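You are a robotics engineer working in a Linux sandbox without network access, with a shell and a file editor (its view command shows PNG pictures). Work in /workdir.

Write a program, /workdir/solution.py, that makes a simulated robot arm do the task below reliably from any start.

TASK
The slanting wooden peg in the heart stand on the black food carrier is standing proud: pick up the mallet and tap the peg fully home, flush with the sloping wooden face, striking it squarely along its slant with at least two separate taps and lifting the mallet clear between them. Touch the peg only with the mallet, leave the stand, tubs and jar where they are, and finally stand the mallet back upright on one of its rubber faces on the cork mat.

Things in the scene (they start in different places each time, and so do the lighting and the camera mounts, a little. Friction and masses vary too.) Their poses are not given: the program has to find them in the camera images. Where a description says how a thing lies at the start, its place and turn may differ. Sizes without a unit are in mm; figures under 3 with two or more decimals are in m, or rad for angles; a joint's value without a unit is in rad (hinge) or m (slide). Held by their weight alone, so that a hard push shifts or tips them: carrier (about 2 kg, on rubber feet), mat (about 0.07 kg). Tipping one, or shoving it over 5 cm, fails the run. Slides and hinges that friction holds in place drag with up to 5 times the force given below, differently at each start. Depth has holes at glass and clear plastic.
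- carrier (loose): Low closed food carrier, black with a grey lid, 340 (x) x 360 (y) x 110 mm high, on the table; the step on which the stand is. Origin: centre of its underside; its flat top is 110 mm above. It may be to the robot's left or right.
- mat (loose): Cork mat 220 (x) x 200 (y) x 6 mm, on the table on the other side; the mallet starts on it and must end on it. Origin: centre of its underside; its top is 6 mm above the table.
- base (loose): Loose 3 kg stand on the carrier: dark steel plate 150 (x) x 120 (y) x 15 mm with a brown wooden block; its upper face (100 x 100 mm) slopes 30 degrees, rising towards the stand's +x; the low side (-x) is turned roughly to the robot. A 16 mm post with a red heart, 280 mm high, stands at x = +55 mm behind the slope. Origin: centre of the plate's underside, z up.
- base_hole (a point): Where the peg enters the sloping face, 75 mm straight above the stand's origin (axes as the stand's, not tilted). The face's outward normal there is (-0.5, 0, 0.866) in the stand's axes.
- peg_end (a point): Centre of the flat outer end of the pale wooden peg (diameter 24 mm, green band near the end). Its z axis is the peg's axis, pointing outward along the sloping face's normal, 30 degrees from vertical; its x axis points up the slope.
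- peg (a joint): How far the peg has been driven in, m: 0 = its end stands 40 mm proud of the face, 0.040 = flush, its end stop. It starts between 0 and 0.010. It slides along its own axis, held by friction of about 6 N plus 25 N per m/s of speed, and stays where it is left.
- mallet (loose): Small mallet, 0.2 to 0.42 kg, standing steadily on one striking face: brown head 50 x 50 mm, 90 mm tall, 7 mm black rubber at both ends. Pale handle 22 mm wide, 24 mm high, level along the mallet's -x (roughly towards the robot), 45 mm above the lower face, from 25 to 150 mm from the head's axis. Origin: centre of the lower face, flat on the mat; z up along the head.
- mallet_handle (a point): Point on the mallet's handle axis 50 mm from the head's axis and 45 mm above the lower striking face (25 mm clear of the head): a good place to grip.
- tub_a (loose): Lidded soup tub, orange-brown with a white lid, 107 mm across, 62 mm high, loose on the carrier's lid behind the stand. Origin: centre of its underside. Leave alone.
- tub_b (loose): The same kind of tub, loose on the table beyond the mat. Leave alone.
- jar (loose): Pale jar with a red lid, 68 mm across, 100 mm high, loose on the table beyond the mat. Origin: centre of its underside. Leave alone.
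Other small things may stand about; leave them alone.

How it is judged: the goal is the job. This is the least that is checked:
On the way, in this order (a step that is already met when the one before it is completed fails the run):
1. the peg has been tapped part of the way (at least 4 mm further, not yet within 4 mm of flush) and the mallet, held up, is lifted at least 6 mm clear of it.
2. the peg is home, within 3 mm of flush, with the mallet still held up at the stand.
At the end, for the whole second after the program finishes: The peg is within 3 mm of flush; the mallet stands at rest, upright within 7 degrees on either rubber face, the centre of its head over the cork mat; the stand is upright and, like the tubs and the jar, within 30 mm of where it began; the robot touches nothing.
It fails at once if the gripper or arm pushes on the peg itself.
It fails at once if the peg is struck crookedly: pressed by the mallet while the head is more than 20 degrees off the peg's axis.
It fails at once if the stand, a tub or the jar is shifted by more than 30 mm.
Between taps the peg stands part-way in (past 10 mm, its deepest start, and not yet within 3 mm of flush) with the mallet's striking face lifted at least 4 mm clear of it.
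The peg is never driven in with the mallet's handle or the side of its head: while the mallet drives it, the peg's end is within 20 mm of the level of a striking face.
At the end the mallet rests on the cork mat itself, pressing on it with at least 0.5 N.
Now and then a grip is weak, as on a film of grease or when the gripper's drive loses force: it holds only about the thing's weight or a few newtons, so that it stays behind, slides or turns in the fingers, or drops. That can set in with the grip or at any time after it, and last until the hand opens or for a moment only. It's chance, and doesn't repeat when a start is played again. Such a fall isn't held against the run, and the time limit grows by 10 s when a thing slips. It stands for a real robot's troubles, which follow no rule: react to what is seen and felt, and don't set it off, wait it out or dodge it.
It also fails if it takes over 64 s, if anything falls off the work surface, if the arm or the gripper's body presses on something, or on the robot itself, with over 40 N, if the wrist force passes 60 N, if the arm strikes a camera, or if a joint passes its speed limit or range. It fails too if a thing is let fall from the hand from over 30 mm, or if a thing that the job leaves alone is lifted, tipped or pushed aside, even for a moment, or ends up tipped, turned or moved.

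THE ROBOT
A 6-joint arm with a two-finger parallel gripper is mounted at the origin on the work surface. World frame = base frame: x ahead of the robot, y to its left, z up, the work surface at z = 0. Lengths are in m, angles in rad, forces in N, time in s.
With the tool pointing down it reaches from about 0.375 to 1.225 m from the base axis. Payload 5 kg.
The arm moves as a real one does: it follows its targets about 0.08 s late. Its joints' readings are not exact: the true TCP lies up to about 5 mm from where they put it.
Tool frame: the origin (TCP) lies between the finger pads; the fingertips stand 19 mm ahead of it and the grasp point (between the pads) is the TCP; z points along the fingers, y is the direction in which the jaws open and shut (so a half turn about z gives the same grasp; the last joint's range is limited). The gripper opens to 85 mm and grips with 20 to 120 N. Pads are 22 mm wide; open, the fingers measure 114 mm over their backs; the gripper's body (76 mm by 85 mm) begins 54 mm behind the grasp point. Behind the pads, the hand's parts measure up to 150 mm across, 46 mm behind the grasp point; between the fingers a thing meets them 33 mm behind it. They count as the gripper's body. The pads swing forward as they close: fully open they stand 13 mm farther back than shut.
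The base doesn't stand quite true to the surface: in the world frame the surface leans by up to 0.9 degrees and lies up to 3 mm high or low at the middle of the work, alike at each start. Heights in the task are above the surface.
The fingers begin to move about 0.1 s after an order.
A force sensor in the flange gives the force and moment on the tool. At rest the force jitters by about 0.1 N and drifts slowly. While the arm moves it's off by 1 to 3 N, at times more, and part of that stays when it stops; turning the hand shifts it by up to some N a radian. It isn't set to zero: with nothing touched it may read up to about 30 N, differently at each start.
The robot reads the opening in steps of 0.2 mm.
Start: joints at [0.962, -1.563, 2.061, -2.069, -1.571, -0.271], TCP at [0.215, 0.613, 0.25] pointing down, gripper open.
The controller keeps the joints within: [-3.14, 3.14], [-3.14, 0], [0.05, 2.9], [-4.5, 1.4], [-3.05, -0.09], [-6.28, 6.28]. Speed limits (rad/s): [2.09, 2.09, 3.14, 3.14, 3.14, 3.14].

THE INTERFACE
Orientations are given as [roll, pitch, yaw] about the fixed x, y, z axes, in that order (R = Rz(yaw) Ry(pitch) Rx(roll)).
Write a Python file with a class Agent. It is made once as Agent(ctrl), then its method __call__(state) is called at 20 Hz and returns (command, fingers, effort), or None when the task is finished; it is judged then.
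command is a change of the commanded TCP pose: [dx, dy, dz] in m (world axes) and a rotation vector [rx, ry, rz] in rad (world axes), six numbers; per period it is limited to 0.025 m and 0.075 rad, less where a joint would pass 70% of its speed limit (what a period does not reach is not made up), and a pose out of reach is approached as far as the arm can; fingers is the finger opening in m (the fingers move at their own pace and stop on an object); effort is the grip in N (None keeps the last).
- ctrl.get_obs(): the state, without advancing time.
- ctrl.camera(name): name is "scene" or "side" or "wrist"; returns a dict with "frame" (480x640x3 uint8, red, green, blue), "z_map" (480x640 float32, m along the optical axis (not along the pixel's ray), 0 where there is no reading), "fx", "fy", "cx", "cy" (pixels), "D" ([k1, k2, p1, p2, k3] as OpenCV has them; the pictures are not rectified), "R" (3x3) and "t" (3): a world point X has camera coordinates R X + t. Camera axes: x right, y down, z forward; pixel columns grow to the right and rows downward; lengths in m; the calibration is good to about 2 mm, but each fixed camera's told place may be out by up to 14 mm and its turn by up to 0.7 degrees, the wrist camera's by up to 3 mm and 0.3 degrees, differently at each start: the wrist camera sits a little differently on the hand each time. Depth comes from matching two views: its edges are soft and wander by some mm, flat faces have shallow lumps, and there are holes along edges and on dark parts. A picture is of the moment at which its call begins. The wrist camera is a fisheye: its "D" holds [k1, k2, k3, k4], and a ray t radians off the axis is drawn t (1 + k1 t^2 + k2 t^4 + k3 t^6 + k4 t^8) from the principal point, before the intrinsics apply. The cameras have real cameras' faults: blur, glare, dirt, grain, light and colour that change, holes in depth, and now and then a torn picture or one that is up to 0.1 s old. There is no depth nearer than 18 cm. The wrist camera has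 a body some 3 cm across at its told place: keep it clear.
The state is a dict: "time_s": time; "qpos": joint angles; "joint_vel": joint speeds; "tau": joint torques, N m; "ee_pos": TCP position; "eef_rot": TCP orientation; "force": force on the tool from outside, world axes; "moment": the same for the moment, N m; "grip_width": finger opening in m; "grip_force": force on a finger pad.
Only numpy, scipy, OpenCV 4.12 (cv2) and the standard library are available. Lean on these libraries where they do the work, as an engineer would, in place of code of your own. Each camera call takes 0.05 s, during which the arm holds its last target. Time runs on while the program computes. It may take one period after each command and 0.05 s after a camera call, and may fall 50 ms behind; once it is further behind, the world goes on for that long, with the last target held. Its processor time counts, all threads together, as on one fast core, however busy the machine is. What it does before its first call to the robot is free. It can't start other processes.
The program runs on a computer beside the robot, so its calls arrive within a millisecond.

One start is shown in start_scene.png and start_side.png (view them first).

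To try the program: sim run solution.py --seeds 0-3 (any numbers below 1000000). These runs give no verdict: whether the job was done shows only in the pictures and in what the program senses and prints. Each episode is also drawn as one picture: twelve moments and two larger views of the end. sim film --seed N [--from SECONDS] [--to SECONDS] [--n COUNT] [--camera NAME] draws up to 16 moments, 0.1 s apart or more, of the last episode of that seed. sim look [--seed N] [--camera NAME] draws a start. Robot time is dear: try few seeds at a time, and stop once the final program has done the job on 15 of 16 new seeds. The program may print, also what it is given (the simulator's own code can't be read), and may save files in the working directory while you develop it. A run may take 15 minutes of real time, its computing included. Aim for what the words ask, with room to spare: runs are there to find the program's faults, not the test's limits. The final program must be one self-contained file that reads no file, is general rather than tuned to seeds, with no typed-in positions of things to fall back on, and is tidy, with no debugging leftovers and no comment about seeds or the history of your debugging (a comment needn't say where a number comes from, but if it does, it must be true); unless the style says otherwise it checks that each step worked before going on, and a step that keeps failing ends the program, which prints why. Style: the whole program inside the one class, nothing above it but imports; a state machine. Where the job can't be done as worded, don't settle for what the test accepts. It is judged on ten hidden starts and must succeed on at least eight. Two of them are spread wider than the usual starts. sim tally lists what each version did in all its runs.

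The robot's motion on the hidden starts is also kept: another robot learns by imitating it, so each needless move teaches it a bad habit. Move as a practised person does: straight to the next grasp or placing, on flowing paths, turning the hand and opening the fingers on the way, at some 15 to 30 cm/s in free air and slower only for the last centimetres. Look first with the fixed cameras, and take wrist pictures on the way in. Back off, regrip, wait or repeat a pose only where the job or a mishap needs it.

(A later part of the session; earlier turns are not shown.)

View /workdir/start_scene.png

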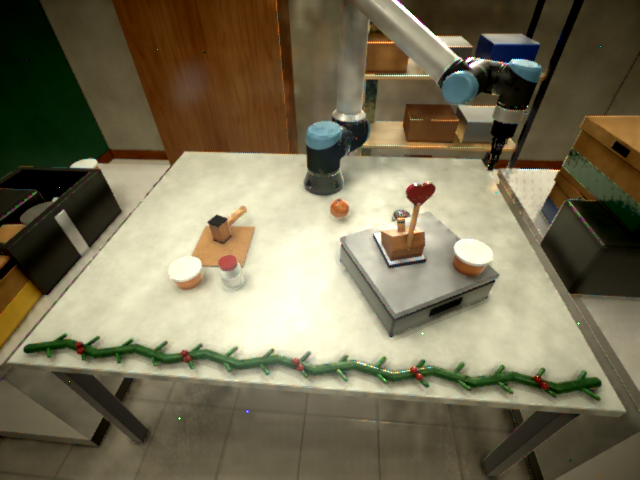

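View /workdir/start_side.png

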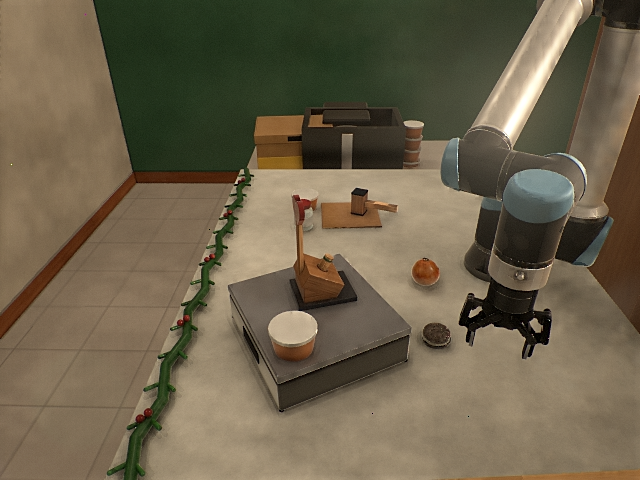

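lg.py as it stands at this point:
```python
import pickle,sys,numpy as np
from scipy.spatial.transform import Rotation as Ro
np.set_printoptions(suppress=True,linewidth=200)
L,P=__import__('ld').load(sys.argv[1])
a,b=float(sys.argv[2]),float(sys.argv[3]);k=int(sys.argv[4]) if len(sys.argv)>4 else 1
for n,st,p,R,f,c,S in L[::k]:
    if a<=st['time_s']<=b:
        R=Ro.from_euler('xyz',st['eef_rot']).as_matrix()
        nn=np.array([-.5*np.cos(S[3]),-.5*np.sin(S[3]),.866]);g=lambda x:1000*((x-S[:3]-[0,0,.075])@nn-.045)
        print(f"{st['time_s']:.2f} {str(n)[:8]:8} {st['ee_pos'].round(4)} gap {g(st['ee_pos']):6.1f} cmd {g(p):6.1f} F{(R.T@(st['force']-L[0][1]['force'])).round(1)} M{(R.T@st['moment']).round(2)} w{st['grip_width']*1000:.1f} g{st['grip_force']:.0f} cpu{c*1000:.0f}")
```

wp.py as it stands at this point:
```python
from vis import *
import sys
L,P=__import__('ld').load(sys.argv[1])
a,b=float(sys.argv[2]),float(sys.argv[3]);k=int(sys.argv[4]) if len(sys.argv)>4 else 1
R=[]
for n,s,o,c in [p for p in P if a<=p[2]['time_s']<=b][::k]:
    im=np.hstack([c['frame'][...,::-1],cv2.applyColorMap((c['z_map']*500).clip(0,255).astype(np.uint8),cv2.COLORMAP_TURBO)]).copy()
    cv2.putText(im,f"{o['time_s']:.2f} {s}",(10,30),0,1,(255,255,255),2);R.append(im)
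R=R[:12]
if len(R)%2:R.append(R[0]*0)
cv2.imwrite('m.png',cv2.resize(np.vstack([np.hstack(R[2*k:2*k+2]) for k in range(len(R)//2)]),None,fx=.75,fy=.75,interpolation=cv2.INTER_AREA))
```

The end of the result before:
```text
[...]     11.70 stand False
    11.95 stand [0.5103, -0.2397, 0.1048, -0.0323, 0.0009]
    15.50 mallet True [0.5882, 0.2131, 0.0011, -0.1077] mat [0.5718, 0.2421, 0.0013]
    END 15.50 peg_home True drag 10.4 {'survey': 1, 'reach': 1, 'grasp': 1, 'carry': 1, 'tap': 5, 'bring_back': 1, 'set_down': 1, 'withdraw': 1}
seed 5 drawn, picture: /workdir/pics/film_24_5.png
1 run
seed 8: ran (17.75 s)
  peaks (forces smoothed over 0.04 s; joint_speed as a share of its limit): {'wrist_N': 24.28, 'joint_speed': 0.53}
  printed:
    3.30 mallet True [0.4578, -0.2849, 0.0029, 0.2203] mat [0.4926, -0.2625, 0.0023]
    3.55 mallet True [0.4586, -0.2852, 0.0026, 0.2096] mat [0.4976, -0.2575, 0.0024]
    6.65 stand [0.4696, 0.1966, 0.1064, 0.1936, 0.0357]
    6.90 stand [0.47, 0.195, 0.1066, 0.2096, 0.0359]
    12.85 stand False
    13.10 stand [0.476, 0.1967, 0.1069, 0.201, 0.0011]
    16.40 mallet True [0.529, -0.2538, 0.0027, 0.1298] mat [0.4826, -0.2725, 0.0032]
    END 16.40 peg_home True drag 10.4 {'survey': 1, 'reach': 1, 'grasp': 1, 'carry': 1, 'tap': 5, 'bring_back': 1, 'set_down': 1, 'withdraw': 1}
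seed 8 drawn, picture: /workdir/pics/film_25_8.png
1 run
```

```bash
cd /workdir; python3 lg.py 5 6.7 11.3;  python3 lg.py 5 13.7 15.5; python3 wp.py 5 11 16
```

View /workdir/m.png

```text
6.70 carry    [ 0.4031 -0.2351  0.2628] gap   77.1 cmd   64.8 F[-1.   0.4  1.6] M[-0.68 -1.49 -0.18] w20.5 g117 cpu1
6.75 carry    [ 0.406  -0.2351  0.2578] gap   71.3 cmd   61.0 F[-1.1  2.9  3.1] M[-0.66 -1.48 -0.18] w20.5 g117 cpu0
6.80 carry    [ 0.4085 -0.235   0.2535] gap   66.4 cmd   58.1 F[-1.9  1.7  3.3] M[-0.68 -1.48 -0.2 ] w20.5 g117 cpu0
6.85 carry    [ 0.4106 -0.235   0.2499] gap   62.2 cmd   56.0 F[-1.3  0.6  4.7] M[-0.68 -1.49 -0.19] w20.5 g117 cpu0
6.90 carry    [ 0.4122 -0.235   0.2471] gap   58.9 cmd   55.7 F[-1.9  1.   4.2] M[-0.67 -1.51 -0.19] w20.5 g117 cpu1
6.95 tap      [ 0.4133 -0.235   0.245 ] gap   56.6 cmd   54.4 F[-1.6  0.7  4.7] M[-0.67 -1.49 -0.19] w20.5 g117 cpu18
7.05 tap      [ 0.4141 -0.2351  0.2438] gap   55.2 cmd   50.8 F[-1.5  1.2  2.3] M[-0.66 -1.48 -0.19] w20.5 g117 cpu1
7.10 tap      [ 0.4147 -0.2352  0.2431] gap   54.3 cmd   45.6 F[-1.7  1.3  0.9] M[-0.66 -1.46 -0.19] w20.5 g117 cpu0
7.15 tap      [ 0.4161 -0.2354  0.241 ] gap   51.7 cmd   39.9 F[-2.1  1.1  0.4] M[-0.68 -1.46 -0.2 ] w20.5 g117 cpu0
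7.20 tap      [ 0.4183 -0.2355  0.2373] gap   47.4 cmd   34.7 F[-2.1  0.5  0.8] M[-0.67 -1.48 -0.19] w20.5 g117 cpu0
7.25 tap      [ 0.4209 -0.2356  0.2326] gap   42.0 cmd   31.1 F[-0.6  2.2  1.8] M[-0.68 -1.49 -0.2 ] w20.5 g117 cpu0
7.30 tap      [ 0.4234 -0.2356  0.2279] gap   36.7 cmd   29.8 F[ -9.5   1.  -10.8] M[-0.37 -3.03 -0.26] w20.5 g119 cpu1
7.35 tap      [ 0.4256 -0.2359  0.2247] gap   32.9 cmd   31.0 F[-0.1 -0.5 -9.6] M[-0.06 -0.64 -0.26] w20.5 g119 cpu0
7.40 tap      [ 0.4267 -0.2359  0.223 ] gap   30.8 cmd   34.3 F[-0.2  0.9 -7.7] M[-0.22 -0.75 -0.25] w20.5 g119 cpu1
7.45 tap      [ 0.4266 -0.2359  0.2231] gap   31.0 cmd   38.8 F[0.5 2.2 1.3] M[-0.75 -0.89 -0.18] w20.5 g118 cpu1
7.50 tap      [ 0.4252 -0.2355  0.2246] gap   33.0 cmd   43.3 F[-0.5  1.2  4.8] M[-0.65 -1.54 -0.19] w20.5 g117 cpu0
7.55 tap      [ 0.4233 -0.2354  0.2277] gap   36.7 cmd   46.6 F[-2.2  1.5  2.6] M[-0.67 -1.49 -0.19] w20.5 g117 cpu0
7.60 tap      [ 0.4212 -0.2354  0.2315] gap   41.0 cmd   47.8 F[-1.5  1.6  2.8] M[-0.68 -1.46 -0.19] w20.5 g117 cpu0
7.65 tap      [ 0.4195 -0.2354  0.2348] gap   44.7 cmd   46.4 F[-1.2  1.3  1.8] M[-0.68 -1.44 -0.19] w20.5 g117 cpu21
7.75 tap      [ 0.4182 -0.2355  0.2373] gap   47.5 cmd   42.7 F[-1.3  1.3  1.9] M[-0.7  -1.46 -0.2 ] w20.5 g117 cpu0
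7.80 tap      [ 0.4187 -0.2355  0.2365] gap   46.6 cmd   37.2 F[-1.2  1.1  0.8] M[-0.67 -1.48 -0.2 ] w20.5 g117 cpu0
7.85 tap      [ 0.4202 -0.2356  0.2341] gap   43.8 cmd   31.1 F[-1.5  2.1  1.7] M[-0.69 -1.47 -0.2 ] w20.5 g117 cpu1
7.90 tap      [ 0.4225 -0.2357  0.2301] gap   39.1 cmd   25.7 F[-0.2  0.7  2.3] M[-0.67 -1.48 -0.19] w20.5 g117 cpu0
7.95 tap      [ 0.4252 -0.2358  0.2251] gap   33.5 cmd   21.9 F[-1.1  1.   3.3] M[-0.66 -1.5  -0.18] w20.5 g117 cpu1
8.00 tap      [ 0.4279 -0.2359  0.2204] gap   28.0 cmd   20.6 F[-0.8 -0.7 -8.7] M[-0.15 -0.81 -0.25] w20.5 g119 cpu1
8.05 tap      [ 0.4302 -0.2361  0.217 ] gap   23.9 cmd   21.8 F[ 0.3 -1.2 -8.6] M[ 0.02 -0.71 -0.27] w20.5 g119 cpu2
8.10 tap      [ 0.4313 -0.2361  0.2151] gap   21.7 cmd   25.1 F[ 0.3  0.  -7.6] M[-0.29 -0.47 -0.21] w20.5 g119 cpu0
8.15 tap      [ 0.4312 -0.2361  0.2152] gap   21.8 cmd   29.6 F[1.  2.  0.4] M[-0.72 -0.74 -0.16] w20.5 g118 cpu0
8.20 tap      [ 0.4298 -0.2358  0.2166] gap   23.8 cmd   34.1 F[-2.1  0.9  4.5] M[-0.65 -1.55 -0.19] w20.5 g117 cpu0
8.25 tap      [ 0.4279 -0.2356  0.2197] gap   27.5 cmd   37.3 F[-1.1 -0.   3.7] M[-0.66 -1.49 -0.18] w20.5 g117 cpu0
8.30 tap      [ 0.4258 -0.2355  0.2235] gap   31.8 cmd   38.6 F[-0.8  0.6  2.1] M[-0.67 -1.45 -0.18] w20.5 g117 cpu0
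8.35 tap      [ 0.4241 -0.2356  0.2268] gap   35.5 cmd   37.4 F[-0.8  0.9  1.7] M[-0.67 -1.43 -0.18] w20.5 g117 cpu25
8.45 tap      [ 0.4228 -0.2357  0.2293] gap   38.2 cmd   34.0 F[-1.   1.2  2. ] M[-0.69 -1.44 -0.18] w20.5 g117 cpu0
8.50 tap      [ 0.4232 -0.2357  0.2286] gap   37.4 cmd   29.2 F[-1.3  1.   1.4] M[-0.67 -1.45 -0.18] w20.5 g117 cpu0
8.55 tap      [ 0.4245 -0.2357  0.2265] gap   35.0 cmd   23.8 F[-0.8  0.1  1.8] M[-0.66 -1.44 -0.19] w20.5 g117 cpu0
8.60 tap      [ 0.4266 -0.2359  0.2229] gap   30.9 cmd   19.0 F[-0.9 -0.3  1.3] M[-0.67 -1.47 -0.19] w20.5 g117 cpu0
8.65 tap      [ 0.429  -0.2359  0.2185] gap   25.8 cmd   15.6 F[-0.7  0.6  3.4] M[-0.67 -1.47 -0.18] w20.5 g117 cpu0
8.70 tap      [ 0.4314 -0.2359  0.2142] gap   20.9 cmd   14.5 F[-6.9  1.3 -9.2] M[-0.3  -2.64 -0.24] w20.5 g119 cpu0
8.75 tap      [ 0.4334 -0.2362  0.2113] gap   17.3 cmd   15.7 F[ 0.6 -0.4 -8.9] M[-0.02 -0.68 -0.27] w20.5 g119 cpu0
8.80 tap      [ 0.4344 -0.2362  0.2096] gap   15.4 cmd   19.0 F[-0.3 -0.7 -7.6] M[-0.14 -0.73 -0.24] w20.5 g119 cpu0
8.85 tap      [ 0.4342 -0.2362  0.2098] gap   15.7 cmd   23.5 F[0.7 2.  0.9] M[-0.74 -0.9  -0.18] w20.5 g118 cpu0
8.90 tap      [ 0.4329 -0.2359  0.2113] gap   17.7 cmd   28.0 F[-1.2  1.1  4.2] M[-0.67 -1.54 -0.2 ] w20.5 g117 cpu0
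8.95 tap      [ 0.4309 -0.2357  0.2145] gap   21.4 cmd   31.2 F[-1.1  0.4  3. ] M[-0.67 -1.49 -0.19] w20.5 g117 cpu0
9.00 tap      [ 0.4288 -0.2357  0.2183] gap   25.7 cmd   32.5 F[-1.5  1.7  1.9] M[-0.68 -1.46 -0.18] w20.5 g117 cpu1
9.05 tap      [ 0.4271 -0.2357  0.2215] gap   29.4 cmd   31.2 F[-1.2  1.3  1.1] M[-0.66 -1.44 -0.18] w20.5 g117 cpu21
9.15 tap      [ 0.4259 -0.2358  0.224 ] gap   32.1 cmd   27.8 F[-1.   1.   1.7] M[-0.67 -1.44 -0.17] w20.5 g117 cpu1
9.20 tap      [ 0.4263 -0.2358  0.2233] gap   31.3 cmd   22.8 F[-1.2  1.3  1.3] M[-0.66 -1.44 -0.17] w20.5 g117 cpu1
9.25 tap      [ 0.4276 -0.2359  0.2211] gap   28.8 cmd   17.3 F[-1.2  1.3  0.9] M[-0.65 -1.44 -0.18] w20.5 g117 cpu1
9.30 tap      [ 0.4297 -0.236   0.2175] gap   24.6 cmd   12.4 F[-1.3  1.5  1.5] M[-0.67 -1.47 -0.18] w20.5 g117 cpu0
9.35 tap      [ 0.4322 -0.236   0.213 ] gap   19.4 cmd    8.9 F[-0.3  0.2  2.7] M[-0.67 -1.48 -0.18] w20.5 g117 cpu0
9.40 tap      [ 0.4346 -0.2361  0.2085] gap   14.4 cmd    7.7 F[-6.5 -0.2 -9.3] M[-0.26 -2.18 -0.24] w20.5 g119 cpu0
9.45 tap      [ 0.4367 -0.2363  0.2055] gap   10.7 cmd    8.9 F[-0.9 -1.  -9.3] M[ 0.01 -0.66 -0.27] w20.5 g119 cpu1
9.50 tap      [ 0.4377 -0.2364  0.2038] gap    8.7 cmd   12.2 F[-0.6  0.3 -7.6] M[-0.16 -0.65 -0.24] w20.5 g119 cpu0
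9.55 tap      [ 0.4376 -0.2363  0.204 ] gap    8.9 cmd   16.7 F[0.6 1.8 1.1] M[-0.74 -0.83 -0.18] w20.5 g118 cpu0
9.60 tap      [ 0.4362 -0.236   0.2055] gap   10.9 cmd   21.2 F[-1.1  1.8  3.6] M[-0.64 -1.54 -0.18] w20.5 g117 cpu1
9.65 tap      [ 0.4343 -0.2358  0.2086] gap   14.6 cmd   24.5 F[-0.3  1.6  3.1] M[-0.65 -1.48 -0.17] w20.5 g117 cpu1
9.70 tap      [ 0.4322 -0.2358  0.2124] gap   19.0 cmd   25.7 F[-0.4  0.8  2. ] M[-0.68 -1.45 -0.18] w20.5 g117 cpu0
9.75 tap      [ 0.4305 -0.2358  0.2157] gap   22.7 cmd   24.5 F[-0.7  1.7  1.8] M[-0.68 -1.43 -0.18] w20.5 g117 cpu18
9.85 tap      [ 0.4293 -0.2359  0.2182] gap   25.4 cmd   21.1 F[-1.1  1.1  1.8] M[-0.68 -1.45 -0.18] w20.5 g117 cpu1
9.90 tap      [ 0.4297 -0.2359  0.2175] gap   24.6 cmd   16.1 F[-1.4  0.5  1.1] M[-0.67 -1.47 -0.18] w20.5 g117 cpu0
9.95 tap      [ 0.431  -0.236   0.2153] gap   22.0 cmd   10.6 F[-1.9  1.   1.1] M[-0.68 -1.45 -0.19] w20.5 g117 cpu0
10.00 tap      [ 0.4331 -0.2361  0.2117] gap   17.8 cmd    5.7 F[-1.5  1.2  1. ] M[-0.68 -1.47 -0.19] w20.5 g117 cpu0
10.05 tap      [ 0.4356 -0.2362  0.2072] gap   12.7 cmd    2.2 F[-1.2  1.3  1.4] M[-0.67 -1.48 -0.18] w20.5 g117 cpu0
10.10 tap      [ 0.438  -0.2362  0.2027] gap    7.7 cmd    1.0 F[ -6.1   0.  -11.1] M[-0.27 -2.16 -0.25] w20.5 g119 cpu0
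10.15 tap      [ 0.4401 -0.2364  0.1997] gap    4.0 cmd    0.3 F[-0.2 -0.8 -9.5] M[-0.01 -0.64 -0.27] w20.5 g119 cpu0
10.20 tap      [ 0.4412 -0.2365  0.1979] gap    1.8 cmd   -0.4 F[-1.4 -1.  -8.8] M[ 0.   -0.91 -0.26] w20.5 g119 cpu0
10.25 tap      [ 0.4418 -0.2365  0.1969] gap    0.7 cmd   -1.1 F[-1.9 -0.5 -9.1] M[ 0.07 -1.08 -0.28] w20.5 g119 cpu0
10.30 tap      [ 0.4422 -0.2365  0.1962] gap   -0.1 cmd   -1.8 F[-2.5 -1.2 -8.9] M[ 0.13 -1.2  -0.29] w20.5 g119 cpu0
10.35 tap      [ 0.4425 -0.2365  0.1957] gap   -0.7 cmd   -2.5 F[-2.5 -1.5 -9.6] M[ 0.18 -1.27 -0.29] w20.5 g119 cpu0
10.40 tap      [ 0.4429 -0.2366  0.1951] gap   -1.4 cmd   -3.2 F[-2.7 -1.3 -9.5] M[ 0.2  -1.29 -0.3 ] w20.5 g119 cpu0
10.45 tap      [ 0.4432 -0.2366  0.1945] gap   -2.1 cmd   -3.9 F[-2.8 -1.9 -9.6] M[ 0.24 -1.34 -0.3 ] w20.5 g119 cpu1
10.50 tap      [ 0.4435 -0.2366  0.1939] gap   -2.8 cmd   -4.6 F[-2.6 -2.1 -9.6] M[ 0.26 -1.34 -0.3 ] w20.5 g119 cpu1
10.55 tap      [ 0.4439 -0.2366  0.1932] gap   -3.5 cmd   -5.3 F[-2.8 -1.8 -9.5] M[ 0.26 -1.35 -0.31] w20.5 g119 cpu0
10.60 bring_ba [ 0.4442 -0.2366  0.1926] gap   -4.2 cmd   -3.6 F[-2.9 -1.7 -9.4] M[ 0.25 -1.36 -0.31] w20.5 g119 cpu0
10.65 bring_ba [ 0.4446 -0.2367  0.1925] gap   -4.5 cmd   -0.1 F[  0.6  -1.7 -10.2] M[ 0.33 -0.37 -0.27] w20.5 g120 cpu0
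10.70 bring_ba [ 0.444  -0.2366  0.193 ] gap   -3.7 cmd    5.1 F[-1.7  1.7  4.1] M[-0.73 -1.5  -0.18] w20.5 g117 cpu0
10.75 bring_ba [ 0.4424 -0.2362  0.1948] gap   -1.4 cmd   12.1 F[-1.2  0.5  4.9] M[-0.66 -1.54 -0.19] w20.5 g117 cpu0
10.80 bring_ba [ 0.4401 -0.2361  0.1986] gap    3.0 cmd   20.9 F[-0.8  0.8  5.1] M[-0.66 -1.51 -0.18] w20.5 g117 cpu0
10.85 bring_ba [ 0.4369 -0.2359  0.204 ] gap    9.3 cmd   31.3 F[-1.4  1.3  4.7] M[-0.68 -1.49 -0.18] w20.5 g117 cpu0
10.90 bring_ba [ 0.4329 -0.2358  0.2109] gap   17.3 cmd   43.6 F[-2.5  1.2  3.6] M[-0.68 -1.48 -0.18] w20.5 g117 cpu1
10.95 bring_ba [ 0.428  -0.2356  0.2194] gap   27.1 cmd   57.5 F[-1.1  0.3  4.1] M[-0.69 -1.48 -0.19] w20.5 g117 cpu0
11.00 bring_ba [ 0.4223 -0.2355  0.2294] gap   38.6 cmd   71.5 F[-0.6  0.7  3.7] M[-0.7  -1.49 -0.19] w20.5 g117 cpu0
11.05 bring_ba [ 0.4157 -0.2352  0.2408] gap   51.8 cmd   85.2 F[-0.3  0.6  2.8] M[-0.73 -1.47 -0.18] w20.5 g117 cpu0
11.10 bring_ba [ 0.409  -0.2345  0.2529] gap   65.7 cmd   98.2 F[-1.3  1.3  3.5] M[-0.86 -1.47 -0.17] w20.5 g117 cpu1
11.15 bring_ba [ 0.4023 -0.2324  0.265 ] gap   79.5 cmd  109.1 F[-0.5  2.4  3.6] M[-0.99 -1.47 -0.17] w20.5 g117 cpu0
11.20 bring_ba [ 0.3961 -0.2281  0.2767] gap   92.8 cmd  115.9 F[-1.   3.9  1.8] M[-1.12 -1.44 -0.16] w20.5 g117 cpu0
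11.25 bring_ba [ 0.3912 -0.2206  0.287 ] gap  104.3 cmd  118.2 F[-1.6  2.6  0.4] M[-1.14 -1.41 -0.16] w20.5 g117 cpu0
11.30 bring_ba [ 0.3882 -0.21    0.2947] gap  112.7 cmd  117.7 F[-2.4  1.6 -0.3] M[-0.99 -1.38 -0.16] w20.5 g117 cpu1
13.70 bring_ba [0.5385 0.219  0.0777] gap -141.9 cmd -154.4 F[4.2 1.2 4.8] M[-0.64  0.32 -0.  ] w20.5 g117 cpu0
13.75 bring_ba [0.5385 0.219  0.0711] gap -147.6 cmd -158.5 F[5.4 1.9 3.5] M[-0.66  0.34  0.01] w20.5 g117 cpu0
13.80 bring_ba [0.5385 0.219  0.0653] gap -152.6 cmd -161.9 F[4.1 1.3 4.1] M[-0.63  0.33  0.02] w20.5 g117 cpu1
13.85 bring_ba [0.5385 0.2189 0.0603] gap -157.0 cmd -164.5 F[4.  1.2 3.4] M[-0.66  0.33  0.01] w20.5 g117 cpu0
13.90 bring_ba [0.5384 0.2189 0.0561] gap -160.6 cmd -166.4 F[4.6 0.7 4. ] M[-0.65  0.32 -0.  ] w20.5 g117 cpu0
13.95 bring_ba [0.5384 0.2189 0.0528] gap -163.4 cmd -166.7 F[4.8 1.1 3.9] M[-0.64  0.32 -0.01] w20.5 g117 cpu0
14.00 set_down [0.5384 0.2189 0.0503] gap -165.6 cmd -167.6 F[4.5 1.1 3.8] M[-0.63  0.31  0.  ] w20.5 g117 cpu0
14.05 set_down [0.5384 0.2189 0.049 ] gap -166.6 cmd -168.5 F[4.4 1.3 3.8] M[-0.65  0.31 -0.  ] w20.5 g117 cpu0
14.10 set_down [0.5385 0.219  0.0482] gap -167.4 cmd -169.3 F[3.8 0.8 3.2] M[-0.64  0.34  0.  ] w20.5 g117 cpu0
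14.15 set_down [0.5386 0.219  0.0473] gap -168.2 cmd -170.2 F[3.9 1.2 2.8] M[-0.64  0.33  0.  ] w20.5 g117 cpu0
14.20 set_down [0.5386 0.219  0.0463] gap -169.1 cmd -171.1 F[4.4 0.8 3.4] M[-0.64  0.33  0.  ] w20.5 g117 cpu0
14.25 set_down [0.5387 0.219  0.0454] gap -169.9 cmd -170.0 F[ -1.    2.2 -16.7] M[-0.95 -0.82 -0.  ] w20.5 g120 cpu0
14.30 set_down [0.5394 0.2191 0.0452] gap -170.5 cmd -170.0 F[ -2.5   2.3 -26.4] M[-1.07 -1.1  -0.04] w20.5 g121 cpu0
14.35 set_down [0.5398 0.2191 0.0452] gap -170.7 cmd -170.0 F[ -2.6   2.5 -25.1] M[-1.12 -1.06 -0.05] w20.5 g121 cpu0
14.40 set_down [0.5394 0.219  0.0448] gap -170.9 cmd -170.0 F[ 4.6  1.3 -0.3] M[-0.65  0.43 -0.  ] w26.6 g0 cpu0
14.45 set_down [0.539  0.219  0.0444] gap -171.0 cmd -170.0 F[4.1 1.2 0. ] M[-0.66  0.43  0.01] w33.8 g0 cpu0
14.50 withdraw [0.5389 0.219  0.0443] gap -171.0 cmd -168.5 F[ 4.3  1.2 -0.1] M[-0.66  0.46 -0.01] w41.4 g0 cpu0
14.55 withdraw [0.5388 0.219  0.0444] gap -170.9 cmd -165.5 F[4.2 1.3 0.3] M[-0.66  0.45  0.  ] w48.8 g0 cpu0
14.60 withdraw [0.5387 0.219  0.0455] gap -169.9 cmd -161.0 F[4.4 1.6 1.2] M[-0.66  0.47  0.  ] w55.3 g0 cpu1
14.65 withdraw [0.5386 0.2189 0.0482] gap -167.5 cmd -155.0 F[4.8 0.8 0.9] M[-0.66  0.46  0.01] w56.0 g0 cpu0
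14.70 withdraw [0.5386 0.2189 0.0526] gap -163.6 cmd -147.4 F[4.3 0.7 1.2] M[-0.68  0.47 -0.  ] w56.0 g0 cpu1
14.75 withdraw [0.5386 0.2189 0.0589] gap -158.2 cmd -138.3 F[4.6 0.3 1.3] M[-0.67  0.47 -0.  ] w56.0 g0 cpu0
14.80 withdraw [0.5386 0.2189 0.0669] gap -151.3 cmd -128.2 F[4.1 2.2 2. ] M[-0.66  0.46 -0.  ] w56.0 g0 cpu0
14.85 withdraw [0.5387 0.2189 0.0767] gap -142.9 cmd -118.7 F[4.8 2.4 0.5] M[-0.64  0.46  0.  ] w56.0 g0 cpu0
14.90 withdraw [0.5387 0.219  0.0877] gap -133.3 cmd -109.8 F[4.2 2.4 2.1] M[-0.66  0.47 -0.  ] w56.0 g0 cpu2
14.95 withdraw [0.5389 0.219  0.099 ] gap -123.6 cmd -101.6 F[5.1 1.2 0.5] M[-0.63  0.45 -0.01] w56.0 g0 cpu0
15.00 withdraw [0.539  0.219  0.1097] gap -114.5 cmd  -94.0 F[ 5.8 -0.3 -0.2] M[-0.66  0.48 -0.  ] w56.0 g0 cpu1
15.05 withdraw [0.5391 0.219  0.1196] gap -105.9 cmd  -87.0 F[ 4.2 -0.7 -0.7] M[-0.65  0.45 -0.01] w56.0 g0 cpu0
15.10 withdraw [0.5391 0.219  0.1287] gap  -98.0 cmd  -80.8 F[ 4.5 -0.3 -0.2] M[-0.66  0.47 -0.  ] w56.0 g0 cpu0
15.15 withdraw [0.5391 0.219  0.137 ] gap  -90.8 cmd  -75.2 F[ 4.7  0.3 -0.7] M[-0.65  0.48  0.01] w56.0 g0 cpu0
15.20 withdraw [0.5391 0.219  0.1445] gap  -84.3 cmd  -70.2 F[ 2.3  1.5 -0.4] M[-0.65  0.45 -0.01] w56.0 g0 cpu0
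15.25 withdraw [0.5391 0.219  0.1513] gap  -78.4 cmd  -66.0 F[ 2.9  1.4 -0.9] M[-0.64  0.46  0.  ] w56.0 g0 cpu0
15.30 withdraw [0.539  0.219  0.1573] gap  -73.2 cmd  -62.4 F[3.8 2.  0.9] M[-0.66  0.48  0.01] w56.0 g0 cpu0
15.35 withdraw [0.539  0.219  0.1625] gap  -68.7 cmd  -59.6 F[4.6 1.2 0.7] M[-0.67  0.49  0.01] w56.0 g0 cpu2
15.40 withdraw [0.539 0.219 0.167] gap  -64.9 cmd  -57.5 F[4.7 1.6 0.4] M[-0.66  0.47  0.01] w56.0 g0 cpu0
15.45 withdraw [0.539  0.219  0.1705] gap  -61.7 cmd  -56.7 F[ 4.5  1.3 -0.3] M[-0.65  0.46  0.  ] w56.0 g0 cpu0
15.50 None     [0.539  0.219  0.1732] gap  -59.4 cmd  -56.7 F[ 3.8  1.6 -0.3] M[-0.66  0.47 -0.  ] w56.0 g0 cpu21
```

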